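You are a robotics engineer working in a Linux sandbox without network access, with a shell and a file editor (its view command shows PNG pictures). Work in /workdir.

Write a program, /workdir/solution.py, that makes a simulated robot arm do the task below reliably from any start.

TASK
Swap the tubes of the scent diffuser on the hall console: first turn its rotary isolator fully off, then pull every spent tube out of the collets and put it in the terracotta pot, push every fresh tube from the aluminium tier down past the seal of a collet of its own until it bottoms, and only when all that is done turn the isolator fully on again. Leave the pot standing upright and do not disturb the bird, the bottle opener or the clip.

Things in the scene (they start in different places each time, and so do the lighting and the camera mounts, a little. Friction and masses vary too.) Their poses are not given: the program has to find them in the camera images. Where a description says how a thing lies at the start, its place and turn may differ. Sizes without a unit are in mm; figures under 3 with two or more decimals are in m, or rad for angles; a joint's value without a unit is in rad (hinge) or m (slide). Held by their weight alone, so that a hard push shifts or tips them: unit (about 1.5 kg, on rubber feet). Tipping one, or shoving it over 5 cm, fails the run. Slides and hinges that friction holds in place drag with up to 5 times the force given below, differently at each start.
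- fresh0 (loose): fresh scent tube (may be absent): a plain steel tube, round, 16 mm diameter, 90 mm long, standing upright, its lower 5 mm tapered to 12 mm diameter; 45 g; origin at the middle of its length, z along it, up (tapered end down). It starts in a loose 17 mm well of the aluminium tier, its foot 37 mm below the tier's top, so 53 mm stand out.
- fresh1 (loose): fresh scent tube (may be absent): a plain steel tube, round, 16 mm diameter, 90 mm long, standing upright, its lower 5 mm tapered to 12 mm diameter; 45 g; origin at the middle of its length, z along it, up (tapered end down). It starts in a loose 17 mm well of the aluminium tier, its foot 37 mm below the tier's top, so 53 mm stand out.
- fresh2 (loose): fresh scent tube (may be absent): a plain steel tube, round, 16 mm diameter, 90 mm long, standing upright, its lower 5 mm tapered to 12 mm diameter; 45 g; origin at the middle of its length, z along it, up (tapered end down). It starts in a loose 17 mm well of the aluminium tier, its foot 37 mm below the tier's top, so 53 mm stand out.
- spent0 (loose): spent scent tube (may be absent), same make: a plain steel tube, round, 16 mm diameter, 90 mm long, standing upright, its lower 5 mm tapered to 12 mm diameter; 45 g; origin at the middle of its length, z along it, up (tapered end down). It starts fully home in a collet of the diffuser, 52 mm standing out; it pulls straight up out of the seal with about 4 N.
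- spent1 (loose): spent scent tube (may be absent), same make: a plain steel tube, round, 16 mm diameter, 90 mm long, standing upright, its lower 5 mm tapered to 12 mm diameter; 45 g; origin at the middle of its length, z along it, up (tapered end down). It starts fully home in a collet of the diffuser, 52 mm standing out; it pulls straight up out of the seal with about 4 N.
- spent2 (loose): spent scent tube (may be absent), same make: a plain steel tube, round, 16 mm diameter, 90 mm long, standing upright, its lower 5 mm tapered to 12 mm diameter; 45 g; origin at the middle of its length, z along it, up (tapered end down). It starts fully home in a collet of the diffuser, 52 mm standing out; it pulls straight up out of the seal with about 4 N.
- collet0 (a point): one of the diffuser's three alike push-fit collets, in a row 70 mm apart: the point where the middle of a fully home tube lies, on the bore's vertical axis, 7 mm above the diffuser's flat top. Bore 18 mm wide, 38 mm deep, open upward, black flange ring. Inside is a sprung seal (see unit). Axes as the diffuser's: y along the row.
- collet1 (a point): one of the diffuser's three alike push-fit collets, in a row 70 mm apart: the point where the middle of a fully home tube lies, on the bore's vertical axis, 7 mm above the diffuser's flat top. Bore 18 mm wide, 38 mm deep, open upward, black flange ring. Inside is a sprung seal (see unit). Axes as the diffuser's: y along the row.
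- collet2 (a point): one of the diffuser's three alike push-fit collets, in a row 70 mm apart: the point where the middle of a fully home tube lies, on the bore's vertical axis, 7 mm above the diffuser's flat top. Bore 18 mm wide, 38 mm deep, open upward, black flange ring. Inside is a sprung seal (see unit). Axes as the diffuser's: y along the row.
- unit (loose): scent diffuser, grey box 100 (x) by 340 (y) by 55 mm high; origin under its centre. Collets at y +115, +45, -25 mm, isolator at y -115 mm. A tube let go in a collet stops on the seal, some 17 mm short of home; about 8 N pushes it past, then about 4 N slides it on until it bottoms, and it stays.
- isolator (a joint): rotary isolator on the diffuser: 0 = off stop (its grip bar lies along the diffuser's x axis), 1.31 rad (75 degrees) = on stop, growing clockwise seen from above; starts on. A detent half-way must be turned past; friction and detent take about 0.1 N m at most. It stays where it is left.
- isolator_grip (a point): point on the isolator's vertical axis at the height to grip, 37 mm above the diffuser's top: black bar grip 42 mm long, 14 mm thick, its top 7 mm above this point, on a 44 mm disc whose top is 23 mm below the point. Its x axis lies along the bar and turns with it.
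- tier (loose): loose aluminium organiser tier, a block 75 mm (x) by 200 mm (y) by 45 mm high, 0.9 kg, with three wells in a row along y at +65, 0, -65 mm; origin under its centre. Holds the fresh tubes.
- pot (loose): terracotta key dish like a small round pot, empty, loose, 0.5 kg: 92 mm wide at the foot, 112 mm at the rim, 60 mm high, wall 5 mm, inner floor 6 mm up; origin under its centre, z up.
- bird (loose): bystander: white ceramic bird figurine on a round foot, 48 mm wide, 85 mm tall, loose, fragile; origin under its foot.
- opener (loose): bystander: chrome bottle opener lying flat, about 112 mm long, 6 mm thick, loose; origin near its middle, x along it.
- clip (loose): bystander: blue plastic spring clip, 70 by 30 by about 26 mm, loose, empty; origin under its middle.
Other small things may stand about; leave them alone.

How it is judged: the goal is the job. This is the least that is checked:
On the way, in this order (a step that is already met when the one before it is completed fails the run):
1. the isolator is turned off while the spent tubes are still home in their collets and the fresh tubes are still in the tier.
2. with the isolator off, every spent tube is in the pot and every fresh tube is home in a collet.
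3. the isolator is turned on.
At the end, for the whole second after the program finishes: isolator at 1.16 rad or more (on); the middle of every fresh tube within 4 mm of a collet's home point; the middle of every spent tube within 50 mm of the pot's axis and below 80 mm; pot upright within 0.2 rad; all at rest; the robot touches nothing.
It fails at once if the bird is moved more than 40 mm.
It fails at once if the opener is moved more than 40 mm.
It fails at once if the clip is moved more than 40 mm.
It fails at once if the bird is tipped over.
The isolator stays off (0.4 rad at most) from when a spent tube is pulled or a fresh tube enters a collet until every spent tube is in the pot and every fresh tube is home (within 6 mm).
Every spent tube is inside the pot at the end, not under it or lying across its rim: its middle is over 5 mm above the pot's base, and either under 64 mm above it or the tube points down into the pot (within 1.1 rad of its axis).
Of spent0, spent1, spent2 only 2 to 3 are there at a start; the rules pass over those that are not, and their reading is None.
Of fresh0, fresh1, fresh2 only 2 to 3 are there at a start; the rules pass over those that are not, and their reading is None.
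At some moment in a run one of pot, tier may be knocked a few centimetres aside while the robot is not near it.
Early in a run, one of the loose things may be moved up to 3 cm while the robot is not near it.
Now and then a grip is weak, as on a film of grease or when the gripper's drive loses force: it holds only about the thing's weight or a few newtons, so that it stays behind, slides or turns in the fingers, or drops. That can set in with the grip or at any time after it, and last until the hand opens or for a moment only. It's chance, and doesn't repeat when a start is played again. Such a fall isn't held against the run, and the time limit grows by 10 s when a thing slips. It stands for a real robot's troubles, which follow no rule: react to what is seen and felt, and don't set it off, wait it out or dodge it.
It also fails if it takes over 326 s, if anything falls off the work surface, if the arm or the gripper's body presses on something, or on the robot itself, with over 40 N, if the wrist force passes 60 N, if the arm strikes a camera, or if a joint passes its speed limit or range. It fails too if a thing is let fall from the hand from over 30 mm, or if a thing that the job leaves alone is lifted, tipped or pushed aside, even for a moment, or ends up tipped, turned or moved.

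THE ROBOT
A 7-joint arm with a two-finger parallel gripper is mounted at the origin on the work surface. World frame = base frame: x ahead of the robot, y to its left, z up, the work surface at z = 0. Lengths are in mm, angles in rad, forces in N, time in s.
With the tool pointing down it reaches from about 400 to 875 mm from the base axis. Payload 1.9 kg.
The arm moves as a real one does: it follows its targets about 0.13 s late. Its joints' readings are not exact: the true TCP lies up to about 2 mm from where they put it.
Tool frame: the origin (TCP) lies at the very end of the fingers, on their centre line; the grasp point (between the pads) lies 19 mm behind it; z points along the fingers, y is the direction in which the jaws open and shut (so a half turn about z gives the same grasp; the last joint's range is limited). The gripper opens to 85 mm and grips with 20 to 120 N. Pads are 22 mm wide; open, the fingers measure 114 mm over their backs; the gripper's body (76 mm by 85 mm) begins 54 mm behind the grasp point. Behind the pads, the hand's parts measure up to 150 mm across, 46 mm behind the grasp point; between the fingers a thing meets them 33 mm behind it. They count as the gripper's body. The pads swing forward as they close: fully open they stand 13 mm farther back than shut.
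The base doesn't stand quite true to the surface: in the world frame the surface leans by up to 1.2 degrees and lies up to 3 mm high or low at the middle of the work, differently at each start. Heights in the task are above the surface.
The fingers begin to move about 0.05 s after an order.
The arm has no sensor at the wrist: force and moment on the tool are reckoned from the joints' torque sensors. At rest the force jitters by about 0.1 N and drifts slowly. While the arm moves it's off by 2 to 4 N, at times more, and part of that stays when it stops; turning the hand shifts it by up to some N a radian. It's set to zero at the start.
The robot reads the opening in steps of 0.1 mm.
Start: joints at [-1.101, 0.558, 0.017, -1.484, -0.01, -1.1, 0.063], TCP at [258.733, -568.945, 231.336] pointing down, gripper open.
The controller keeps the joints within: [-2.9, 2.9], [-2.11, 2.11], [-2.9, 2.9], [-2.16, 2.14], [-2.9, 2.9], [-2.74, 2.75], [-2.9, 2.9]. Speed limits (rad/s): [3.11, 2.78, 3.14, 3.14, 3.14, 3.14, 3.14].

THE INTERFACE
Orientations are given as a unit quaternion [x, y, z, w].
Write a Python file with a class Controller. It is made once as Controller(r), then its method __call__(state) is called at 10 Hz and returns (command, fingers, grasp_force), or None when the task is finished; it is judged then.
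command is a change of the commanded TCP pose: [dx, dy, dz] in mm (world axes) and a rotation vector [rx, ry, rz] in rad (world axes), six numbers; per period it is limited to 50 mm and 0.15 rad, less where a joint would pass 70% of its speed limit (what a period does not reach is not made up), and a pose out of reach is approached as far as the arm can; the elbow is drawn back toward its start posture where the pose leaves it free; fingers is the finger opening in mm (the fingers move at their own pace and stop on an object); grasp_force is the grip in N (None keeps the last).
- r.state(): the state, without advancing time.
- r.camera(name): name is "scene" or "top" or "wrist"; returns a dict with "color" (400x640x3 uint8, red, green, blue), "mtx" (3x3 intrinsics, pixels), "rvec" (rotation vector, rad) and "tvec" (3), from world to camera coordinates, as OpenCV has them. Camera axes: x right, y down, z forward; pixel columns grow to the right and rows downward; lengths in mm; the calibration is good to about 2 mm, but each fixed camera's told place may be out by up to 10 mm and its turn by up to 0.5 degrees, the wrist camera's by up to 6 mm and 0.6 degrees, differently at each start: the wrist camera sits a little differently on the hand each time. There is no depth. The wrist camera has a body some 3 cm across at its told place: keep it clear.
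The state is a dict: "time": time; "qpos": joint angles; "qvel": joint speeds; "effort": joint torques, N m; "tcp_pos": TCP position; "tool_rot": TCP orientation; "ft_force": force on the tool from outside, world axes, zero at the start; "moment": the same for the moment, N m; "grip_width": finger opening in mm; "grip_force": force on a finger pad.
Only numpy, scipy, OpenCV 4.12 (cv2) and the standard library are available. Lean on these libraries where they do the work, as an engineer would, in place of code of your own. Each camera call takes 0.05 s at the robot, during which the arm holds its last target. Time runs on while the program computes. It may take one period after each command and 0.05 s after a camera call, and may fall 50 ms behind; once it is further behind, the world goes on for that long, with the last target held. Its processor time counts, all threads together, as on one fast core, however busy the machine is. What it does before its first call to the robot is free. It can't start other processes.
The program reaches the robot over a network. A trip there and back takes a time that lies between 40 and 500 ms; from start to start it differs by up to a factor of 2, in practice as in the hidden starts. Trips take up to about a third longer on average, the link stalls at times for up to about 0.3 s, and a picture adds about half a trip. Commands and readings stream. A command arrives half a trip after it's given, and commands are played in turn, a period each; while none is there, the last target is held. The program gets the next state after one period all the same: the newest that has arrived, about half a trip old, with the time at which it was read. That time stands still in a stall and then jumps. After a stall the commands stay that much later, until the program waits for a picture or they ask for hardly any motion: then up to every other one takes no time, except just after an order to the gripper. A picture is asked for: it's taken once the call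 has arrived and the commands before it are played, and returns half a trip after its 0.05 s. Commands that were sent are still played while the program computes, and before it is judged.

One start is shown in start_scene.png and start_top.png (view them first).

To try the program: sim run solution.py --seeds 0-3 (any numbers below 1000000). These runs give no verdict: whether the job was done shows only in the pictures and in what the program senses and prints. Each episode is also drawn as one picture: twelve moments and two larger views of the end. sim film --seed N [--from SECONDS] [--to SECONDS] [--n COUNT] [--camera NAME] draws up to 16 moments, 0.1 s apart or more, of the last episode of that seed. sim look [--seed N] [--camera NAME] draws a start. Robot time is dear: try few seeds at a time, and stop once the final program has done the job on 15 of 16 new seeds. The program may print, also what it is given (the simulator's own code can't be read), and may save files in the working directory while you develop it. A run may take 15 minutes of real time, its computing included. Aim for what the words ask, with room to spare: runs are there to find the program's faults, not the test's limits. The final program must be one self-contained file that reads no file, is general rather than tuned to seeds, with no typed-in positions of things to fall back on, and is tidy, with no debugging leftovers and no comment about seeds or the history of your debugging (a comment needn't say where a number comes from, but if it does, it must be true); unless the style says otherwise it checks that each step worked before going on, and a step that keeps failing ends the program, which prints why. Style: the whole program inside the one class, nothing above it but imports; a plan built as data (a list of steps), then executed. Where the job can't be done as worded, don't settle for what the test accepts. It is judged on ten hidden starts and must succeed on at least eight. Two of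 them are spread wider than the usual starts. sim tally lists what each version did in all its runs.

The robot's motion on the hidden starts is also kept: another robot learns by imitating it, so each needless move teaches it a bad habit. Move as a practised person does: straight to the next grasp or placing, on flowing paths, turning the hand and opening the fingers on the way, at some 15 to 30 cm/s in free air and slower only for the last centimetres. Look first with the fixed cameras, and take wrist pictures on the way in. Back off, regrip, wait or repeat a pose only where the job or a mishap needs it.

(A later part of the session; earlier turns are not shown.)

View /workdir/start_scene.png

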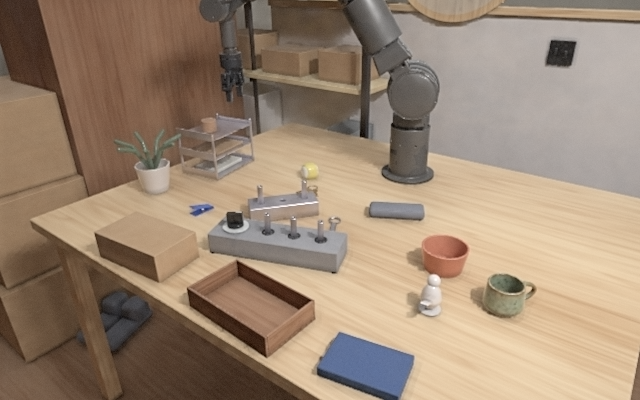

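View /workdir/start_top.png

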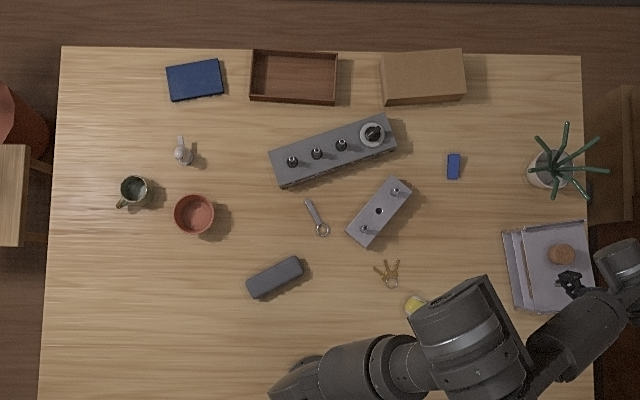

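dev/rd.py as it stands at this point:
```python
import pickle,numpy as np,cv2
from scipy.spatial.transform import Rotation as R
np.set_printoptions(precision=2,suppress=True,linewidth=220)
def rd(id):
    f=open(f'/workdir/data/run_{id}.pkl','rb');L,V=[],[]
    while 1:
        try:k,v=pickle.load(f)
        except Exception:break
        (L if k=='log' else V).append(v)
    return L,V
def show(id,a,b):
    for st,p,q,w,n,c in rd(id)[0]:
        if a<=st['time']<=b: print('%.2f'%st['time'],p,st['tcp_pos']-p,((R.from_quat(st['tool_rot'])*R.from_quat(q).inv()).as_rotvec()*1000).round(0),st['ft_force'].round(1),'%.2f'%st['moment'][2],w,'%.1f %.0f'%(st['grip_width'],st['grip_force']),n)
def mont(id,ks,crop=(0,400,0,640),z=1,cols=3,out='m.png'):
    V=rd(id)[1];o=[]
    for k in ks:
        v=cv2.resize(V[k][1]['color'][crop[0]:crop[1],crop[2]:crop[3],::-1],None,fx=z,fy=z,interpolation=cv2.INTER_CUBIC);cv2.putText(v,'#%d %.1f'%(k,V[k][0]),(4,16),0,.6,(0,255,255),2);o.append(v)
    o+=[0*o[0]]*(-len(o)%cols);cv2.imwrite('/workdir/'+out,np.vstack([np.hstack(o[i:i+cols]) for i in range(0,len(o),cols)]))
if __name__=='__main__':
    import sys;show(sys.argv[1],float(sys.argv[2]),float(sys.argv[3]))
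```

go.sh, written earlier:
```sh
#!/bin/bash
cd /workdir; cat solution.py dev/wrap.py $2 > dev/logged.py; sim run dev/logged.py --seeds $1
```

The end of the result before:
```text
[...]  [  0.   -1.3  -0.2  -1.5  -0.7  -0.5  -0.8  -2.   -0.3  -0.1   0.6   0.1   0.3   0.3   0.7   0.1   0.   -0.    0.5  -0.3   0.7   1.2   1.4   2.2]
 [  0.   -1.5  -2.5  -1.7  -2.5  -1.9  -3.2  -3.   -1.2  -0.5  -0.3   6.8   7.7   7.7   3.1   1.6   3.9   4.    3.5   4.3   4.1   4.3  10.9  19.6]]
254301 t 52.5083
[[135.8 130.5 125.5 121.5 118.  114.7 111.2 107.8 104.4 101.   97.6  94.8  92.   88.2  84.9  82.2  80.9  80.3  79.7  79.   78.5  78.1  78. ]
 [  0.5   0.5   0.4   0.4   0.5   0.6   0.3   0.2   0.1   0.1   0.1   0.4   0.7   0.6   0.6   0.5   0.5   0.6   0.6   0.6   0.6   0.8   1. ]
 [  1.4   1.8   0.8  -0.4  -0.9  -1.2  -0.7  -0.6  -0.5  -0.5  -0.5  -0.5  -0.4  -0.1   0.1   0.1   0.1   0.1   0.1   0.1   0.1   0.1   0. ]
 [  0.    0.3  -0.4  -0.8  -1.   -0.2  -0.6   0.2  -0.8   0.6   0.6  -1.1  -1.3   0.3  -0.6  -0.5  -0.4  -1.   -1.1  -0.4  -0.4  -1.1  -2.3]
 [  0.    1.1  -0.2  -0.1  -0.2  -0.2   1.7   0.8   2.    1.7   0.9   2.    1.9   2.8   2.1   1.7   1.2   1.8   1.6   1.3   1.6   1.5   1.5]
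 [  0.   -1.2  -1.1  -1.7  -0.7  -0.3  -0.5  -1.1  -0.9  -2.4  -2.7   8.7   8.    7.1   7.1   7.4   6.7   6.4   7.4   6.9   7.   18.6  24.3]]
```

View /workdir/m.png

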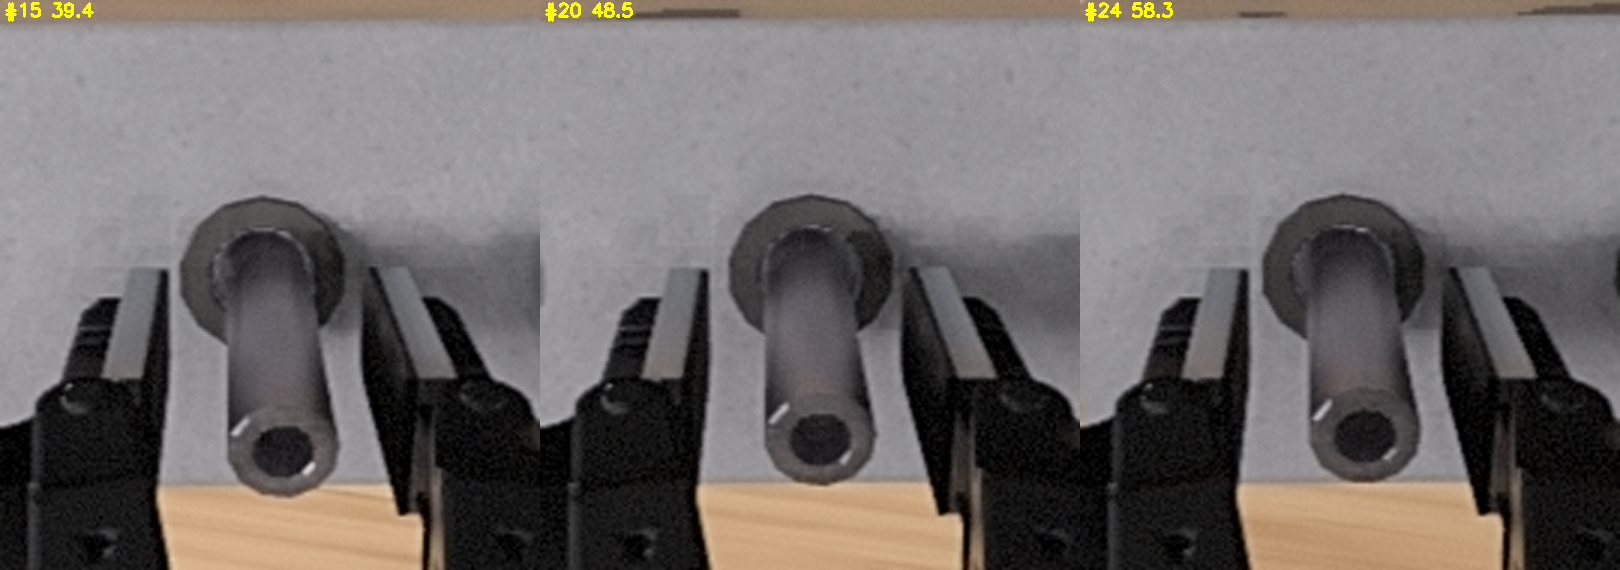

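```bash
cd /workdir; cat > dev/t_drop.py <<'E'
_B2=Controller
class Controller(_B2):
    def execute(s):
        yield from s.survey()
        s.fingers=34; home=s.pos.copy(),s.rot
        yield from s.turn_isolator(0)
        for name,goal in (('unit',lambda:s.point('unit',[-130,-20,170])),('unit',lambda:s.point('unit',[20,80,190])),('tier',lambda:s.point('tier',[15,30,135]))):
            yield from s.take(name)
            g=goal()
            yield from s.glide((s.pos+[0,0,45],100),(np.r_[s.pos[:2],g[2]],250),(g,200),end_speed=100)
            s.foot=None; s.fingers=34
            yield from s.wait(4)
            yield from s.glide((np.r_[g[:2],320],280)); yield from s.wait(2)
            s.picture('wrist'); print('high',len(s._views)-1)
        yield from s.glide((np.r_[s.point('unit',[-100,0,300])],280)); s.picture('wrist')
        yield from s.glide((np.r_[s.point('unit',[-100,0,170])],280)); s.picture('wrist')
        yield from s.glide((home[0]+[100,100,20],280,home[1])); s.picture('top'); s.picture('scene')
E
dev/go.sh 5-6 dev/t_drop.py | grep -v "  top"
```

```text
seed 5: ran (31.44 s, 0.05 s of it while the program computed)
  peaks (forces smoothed over 0.04 s; joint_speed as a share of its limit): {'wrist_N': 39.76, 'joint_speed': 0.24}
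  printed:
    id 906626
    0.0 #1 fit None 0.98 0 [-4.07 -0.98 -2.13 -0.  ] [-4.1 -1.  -2.1] [-2.7 -1.3 -2.9  0.   0. ] 0.0
    2.8 #2 fit unit 0.97 0.3 [688.33 -63.62  -0.05  -0.06] [-4.1 -1.1 -2.2] [-2.3 -0.9 -3.6  3.2  8. ] -0.9
       bar -0.012 0.97
    7.6 #4 fit unit 0.82 0.78 [687.98 -62.49  -0.06  -0.06] [-4.1 -1.5 -2.1] [-3.1  1.8 -4.3 -1.5 17.4] -1.2
    high 5
    13.3 #6 fit unit 0.96 1.0 [688.19 -62.38  -0.08  -0.06] [-4.1 -1.8 -2.2] [-2.8  3.7 -4.3 -1.8 15.9] -1.4
    high 7
    19.4 #8 fit tier 0.87 0.82 [403.79 268.81  -0.08   0.65] [-4.1 -1.9 -2.2] [-2.7  3.7 -4.4 -0.7 15.8] -1.4
    high 9
seed 6: ran (31.44 s)
  peaks (forces smoothed over 0.04 s; joint_speed as a share of its limit): {'wrist_N': 39.0, 'joint_speed': 0.24}
  printed:
    id 665522
    0.0 #1 fit None 1.0 0 [-0.22 -1.57  4.65  0.  ] [-0.2 -1.6  4.6] [0.6 1.5 4.1 0.  0. ] 0.0
    2.6 #2 fit unit 0.93 0.3 [590.96 -26.75   0.08  -0.13] [-0.2 -1.5  4.7] [ 0.2  0.8  3.9 -5.8 -1.6] 1.5
       bar -0.005 1.09
    7.5 #4 fit unit 0.87 0.84 [591.13 -26.16   0.1   -0.13] [-0.2 -1.7  4.7] [  0.3   2.4   3.7 -10.    6.4] 1.8
    high 5
    13.3 #6 fit unit 0.95 1.0 [591.14 -25.94   0.09  -0.13] [-0.3 -2.   4.7] [  0.6   4.2   3.7 -11.    4.9] 1.6
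    high 7
    19.2 #8 fit tier 0.7 0.9 [478.89 322.68   0.18   0.89] [-0.3 -2.   4.7] [  0.6   3.9   3.7 -13.3   5.7] 1.8
    high 9
seed 5 drawn, picture: /workdir/pics/film_36_5.png
seed 6 drawn, picture: /workdir/pics/film_36_6.png
2 run
```

```bash
cd /workdir; python3 -c "
import sys;sys.path.insert(0,'dev')
from rd import *
mont(906626,[5,7,9,10,11,12],out='m0.png');mont(665522,[5,7,9,10,11,12],out='m1.png')
cv2.imwrite('m.png',np.vstack([cv2.imread('m0.png'),cv2.imread('m1.png')]))"
```

View /workdir/m.png

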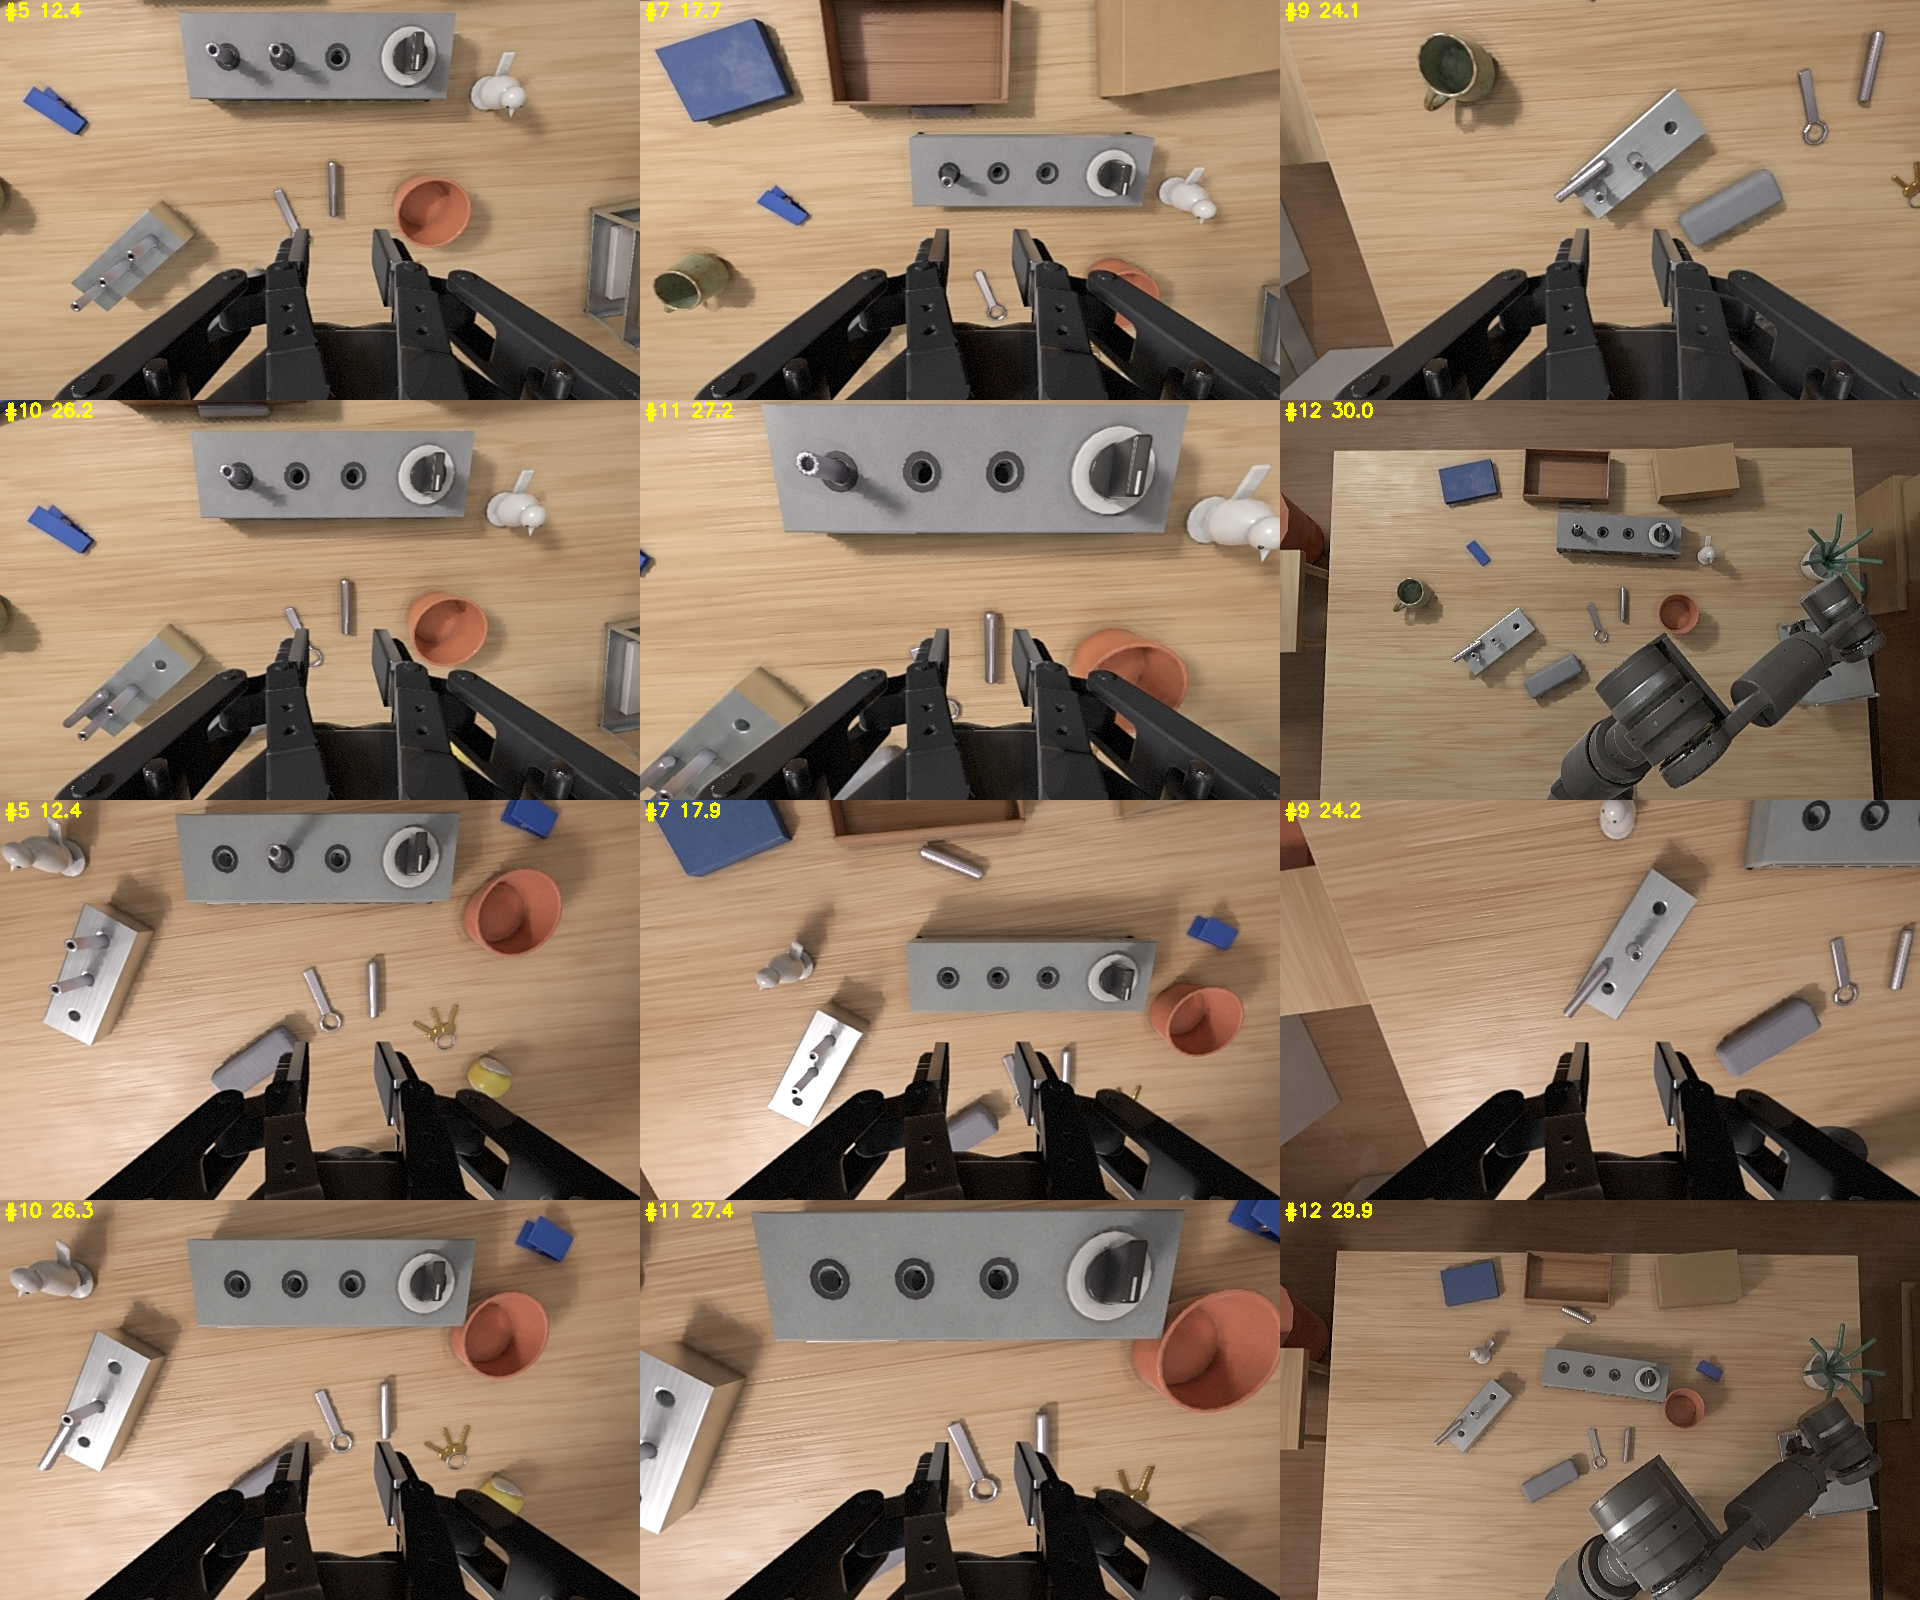

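```bash
cd /workdir; cat > dev/off2.py <<'E'
import sys;sys.path.insert(0,'dev')
from rd import *
exec(open('solution.py').read())
o=[]
for id,k in((968702,13),(968702,21),(983713,10),(665522,8)):
    V=rd(id)[1];c=Controller(None);c.x=V[k+1][2].copy();c.middle=V[k][3];v=V[k][1]
    P=c.project(v,c.point('tier',c.edges('tier')[:,:3]));m=np.clip(np.int32(P.mean(0))-[120,110],0,[400,180])
    im=cv2.resize(v['color'][m[1]:m[1]+220,m[0]:m[0]+240,::-1],None,fx=4,fy=4,interpolation=cv2.INTER_CUBIC)
    for a in P: cv2.circle(im,tuple(np.int32(((a-m+.5)*4-.5)*16)),20,(0,255,0),-1,shift=4)
    o.append(im)
cv2.imwrite('m.png',np.vstack([np.hstack(o[:2]),np.hstack(o[2:])]))
E
python3 dev/off2.py
```

View /workdir/m.png

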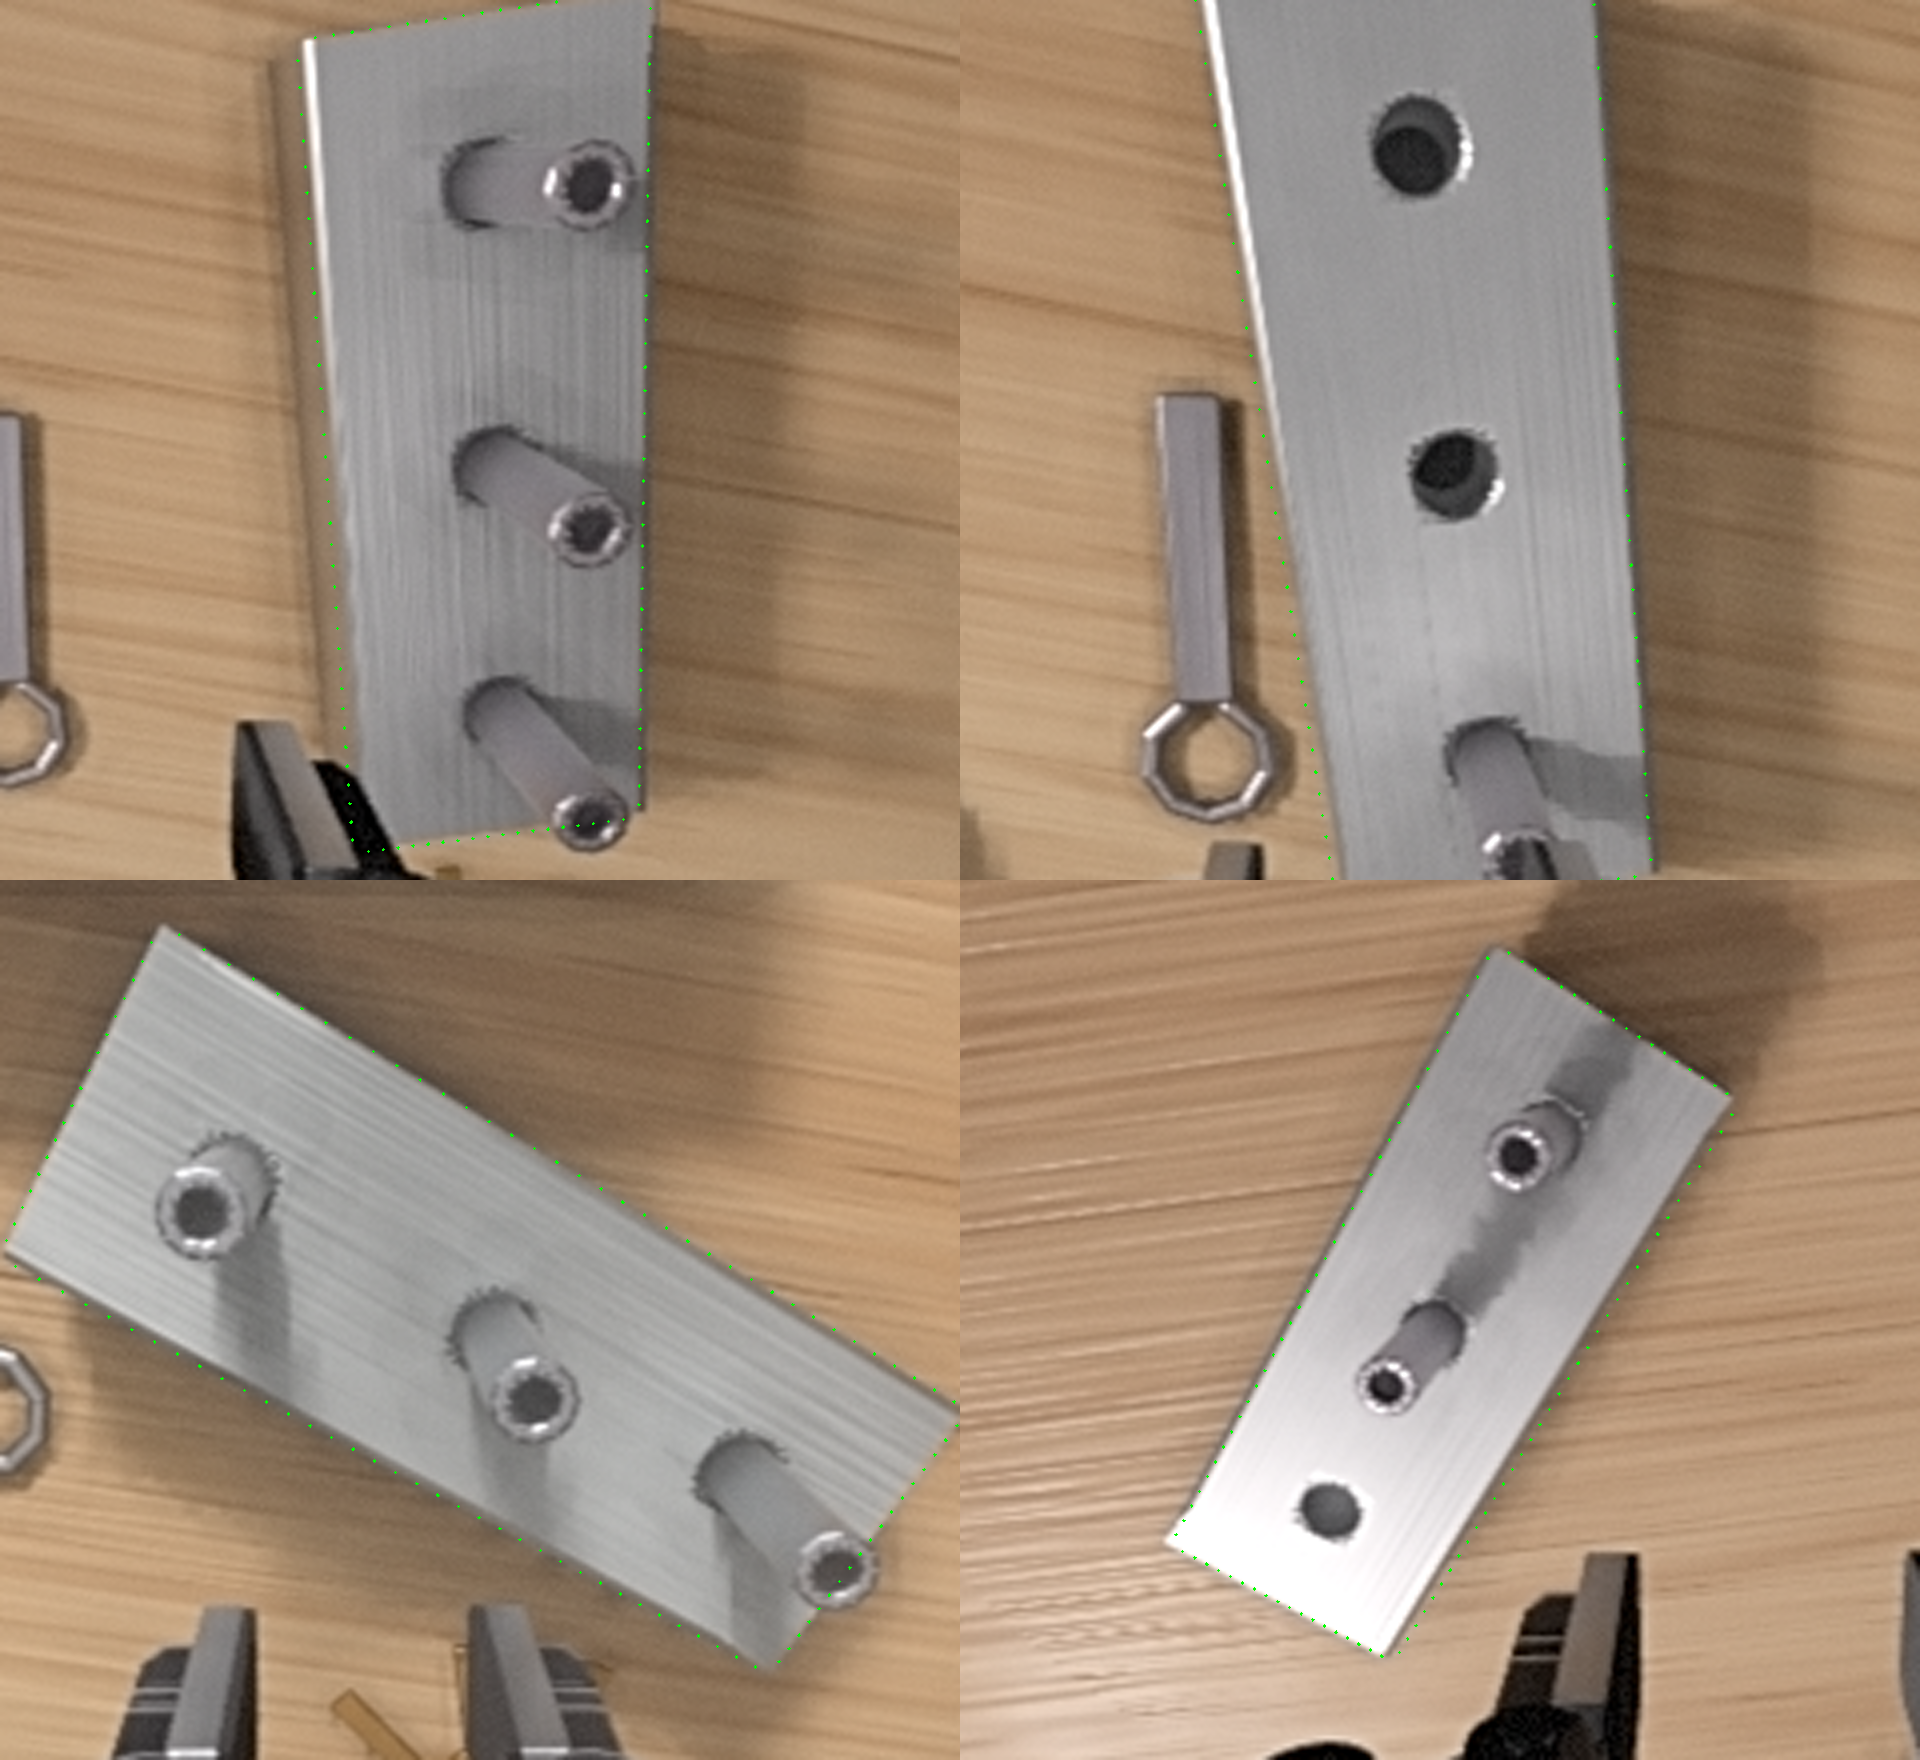

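```bash
cd /workdir; cat > dev/off3.py <<'E'
import sys;sys.path.insert(0,'dev')
from rd import *
o=[]
for id,k,u,v in((906626,11,351,247),(906626,10,346,207),(906626,9,590,66),(665522,7,312,62),(665522,10,386,210),(665522,5,374,188),(906626,9,300,180),(665522,9,306,188)):
    im=rd(id)[1][k][1]['color'][...,::-1];o.append(cv2.resize(im[v-48:v+48,u-40:u+40],None,fx=6,fy=6,interpolation=cv2.INTER_CUBIC))
cv2.imwrite('m.png',np.vstack([np.hstack(o[:4]),np.hstack(o[4:])]))
E
python3 dev/off3.py
```

View /workdir/m.png

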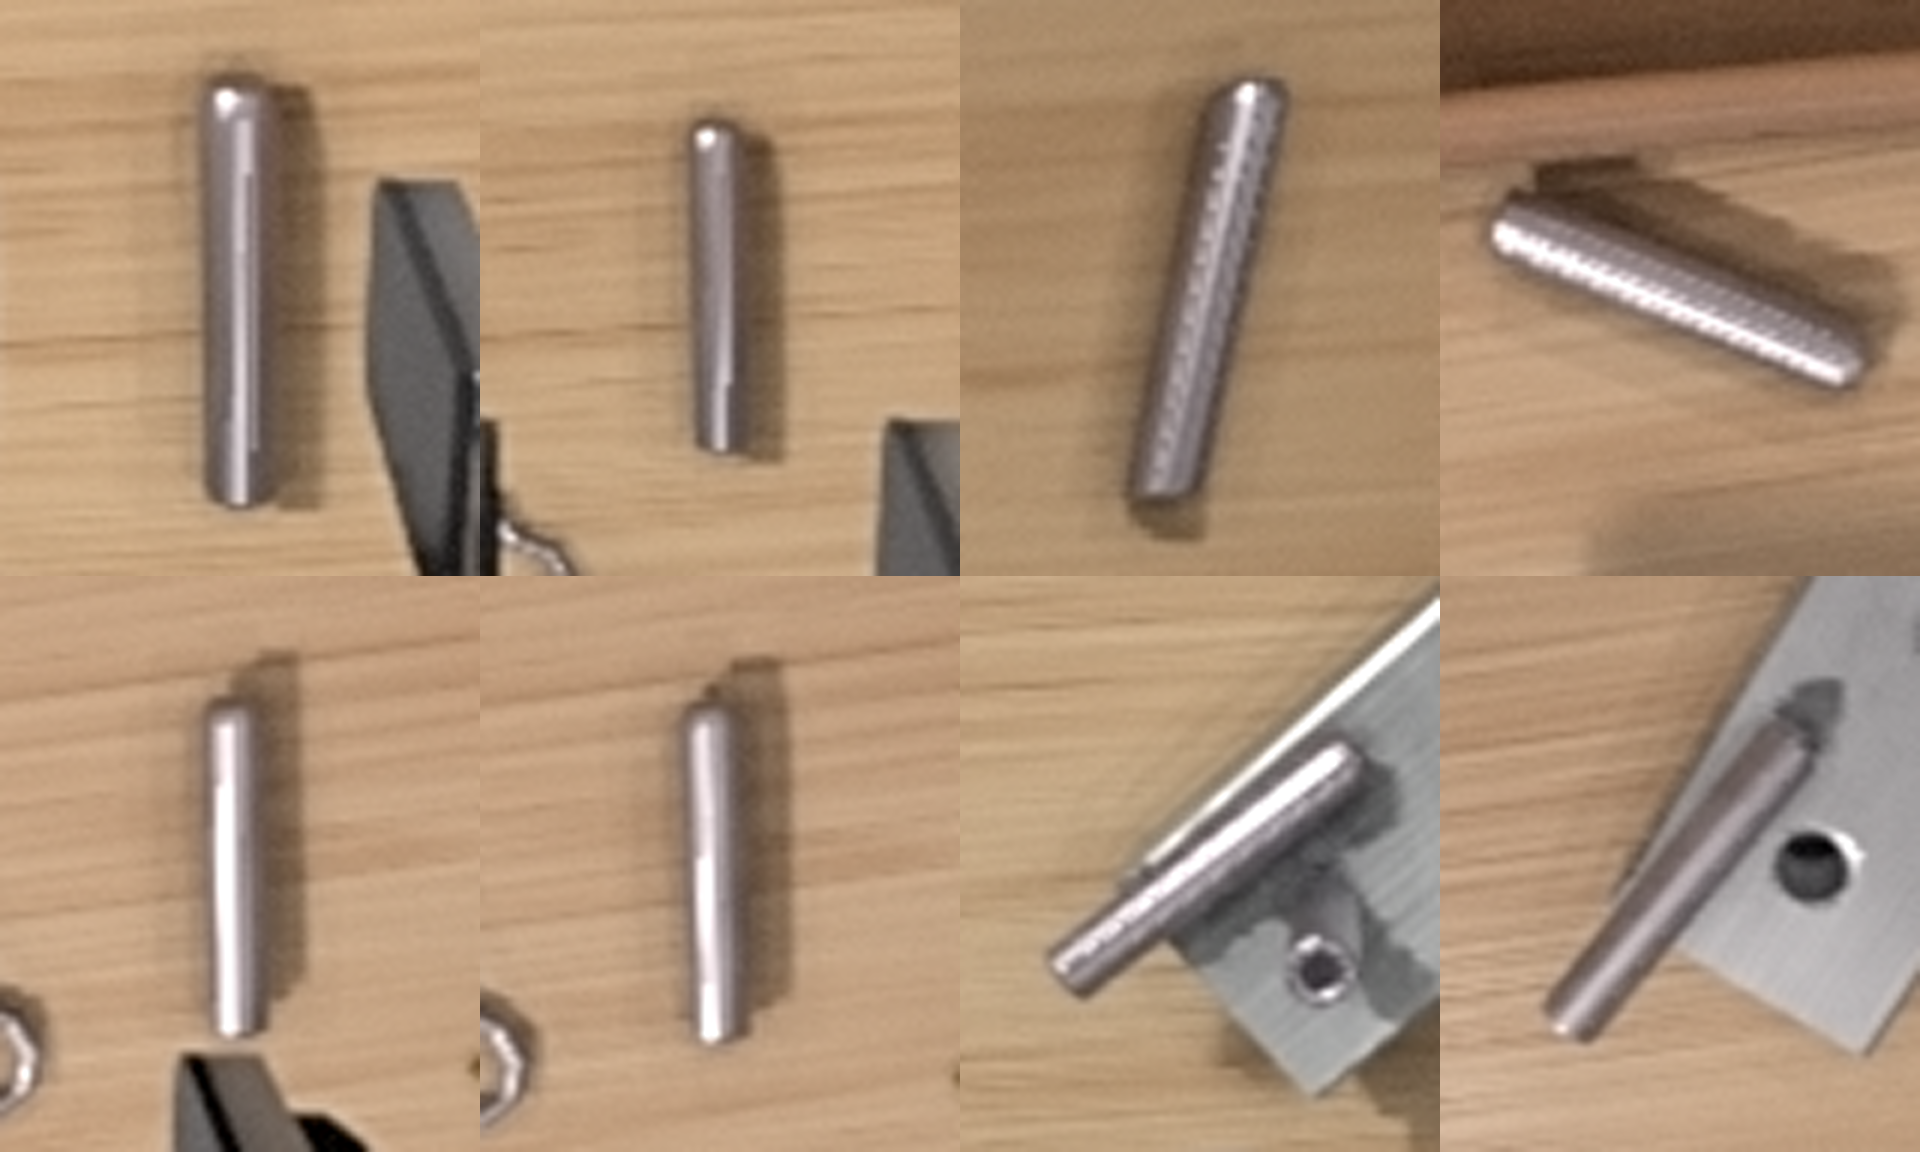

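```bash
cd /workdir; python3 - <<'E'
import sys;sys.path.insert(0,'dev')
from rd import *
np.set_printoptions(precision=3)
for st,p,q,w,n,c in rd(254301)[0]:
    if 11.7<st['time']<13.6 or 15.9<st['time']<16.3: print('%.2f'%st['time'],p.round(1),(st['tcp_pos']-p).round(1),((R.from_quat(st['tool_rot'])*R.from_quat(q).inv()).as_rotvec()*1000).round(0),st['qpos'],st['ft_force'].round(0),n[-18:])
E
```

```text
11.75 [394.5 140.8  88.4] [ 0.3  0.1 32.4] [ 2. -1. -2.] [ 0.462  0.409 -0.065 -2.135  0.077 -0.594  0.498] [2. 1. 2.] e/put_in_pot/glide
11.86 [394.4 140.9  80.7] [-0.3 -0.3 25.8] [ 1.  1. -2.] [ 0.478  0.443 -0.086 -2.139  0.1   -0.561  0.476] [-0.  2. -0.] e/put_in_pot/glide
11.96 [394.4 141.   73.1] [-0.3 -0.4 24.5] [ 0.  1. -1.] [ 0.488  0.465 -0.099 -2.141  0.118 -0.539  0.457] [1. 1. 1.] e/put_in_pot/glide
12.06 [394.4 141.1  69.8] [ 0.3 -0.2 20.7] [ 1. -1. -1.] [ 0.495  0.482 -0.11  -2.142  0.135 -0.519  0.44 ] [1. 0. 0.] e/put_in_pot/glide
12.16 [394.4 141.1  69.8] [ 0.4 -0.1 13.1] [ 1. -1. -1.] [ 0.502  0.501 -0.119 -2.143  0.153 -0.501  0.422] [-0.  2.  0.] be/put_in_pot/wait
12.26 [394.4 141.1  69.8] [ 0.  -0.3  5.4] [ 0.  0. -1.] [ 0.507  0.52  -0.126 -2.143  0.169 -0.484  0.407] [ 0.  1. -0.] be/put_in_pot/wait
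12.36 [394.4 141.1  69.8] [-0.5 -0.6  0.6] [-1.  2. -1.] [ 0.51   0.531 -0.13  -2.144  0.178 -0.475  0.398] [2. 1. 1.] n_pot/release/wait
12.44 [394.4 141.1  69.8] [-0.4 -0.5 -0.4] [-1.  2. -0.] [ 0.51   0.533 -0.131 -2.144  0.18  -0.473  0.396] [1. 1. 1.] n_pot/release/wait
12.56 [394.4 141.   73.1] [-0.2 -0.3 -3.7] [-0.  1. -0.] [ 0.51   0.533 -0.131 -2.144  0.181 -0.472  0.395] [1. 0. 2.] ake/approach/glide
12.84 [394.4 140.9  82.9] [ -0.2  -0.2 -13.5] [-0.  1. -0.] [ 0.51   0.533 -0.131 -2.144  0.181 -0.472  0.394] [1. 0. 2.] ake/approach/glide
12.93 [394.5 140.6  99.2] [ -0.2  -0.  -29.6] [-0.  1. -0.] [ 0.51   0.533 -0.131 -2.144  0.181 -0.472  0.394] [ 0. -0.  1.] ake/approach/glide
13.04 [394.5 140.3 119.4] [ -1.1   0.2 -45.9] [ 1.  0. -1.] [ 0.512  0.524 -0.134 -2.144  0.181 -0.481  0.395] [ 1.  1. -3.] ake/approach/glide
13.14 [394.6 140.1 134.6] [ -2.3   1.1 -51.4] [ 3.  3. -7.] [ 0.518  0.505 -0.141 -2.138  0.181 -0.509  0.402] [-2.  1. -2.] ake/approach/glide
13.24 [397.4 139.6 145.8] [ -5.6   1.2 -47.3] [ 3.  5. -6.] [ 0.527  0.475 -0.151 -2.127  0.171 -0.55   0.411] [ 0.  1. -2.] ake/approach/glide
13.34 [406.4 138.4 152.6] [-14.7   2.1 -36.5] [ 4.  4. -6.] [ 0.536  0.441 -0.162 -2.115  0.16  -0.595  0.421] [ 1.  1. -2.] ake/approach/glide
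13.43 [418.3 137.  154.1] [-26.4   3.4 -23.8] [ 5.  3. -5.] [ 0.542  0.414 -0.17  -2.103  0.151 -0.632  0.428] [-2. -1. -2.] ake/approach/glide
13.54 [435.4 135.  155.1] [-40.6   5.3 -11.8] [ 6.  2. -4.] [ 0.544  0.394 -0.175 -2.085  0.143 -0.669  0.432] [-2.  1. -1.] ake/approach/glide
15.91 [592.8 116.8 101.3] [  0.4   0.  -23.1] [-0.  1.  1.] [ 0.276  0.721 -0.052 -1.657  0.071 -0.765  0.344] [-3.  3. 14.] pot/approach/glide
16.02 [592.9 116.7 111.2] [  0.6   0.6 -30.6] [ 1. -1.  0.] [ 0.275  0.716 -0.05  -1.657  0.069 -0.767  0.346] [-2.  3. -7.] pot/approach/glide
16.12 [592.9 116.5 121.6] [ -1.2   0.6 -34. ] [0. 2. 1.] [ 0.274  0.705 -0.048 -1.657  0.067 -0.781  0.348] [  2.   3. -10.] pot/approach/glide
16.22 [592.9 116.3 137.3] [ -1.9  -0.  -39.1] [-1.  3.  1.] [ 0.274  0.69  -0.048 -1.653  0.064 -0.802  0.35 ] [ 1. -1. -1.] pot/approach/glide
```

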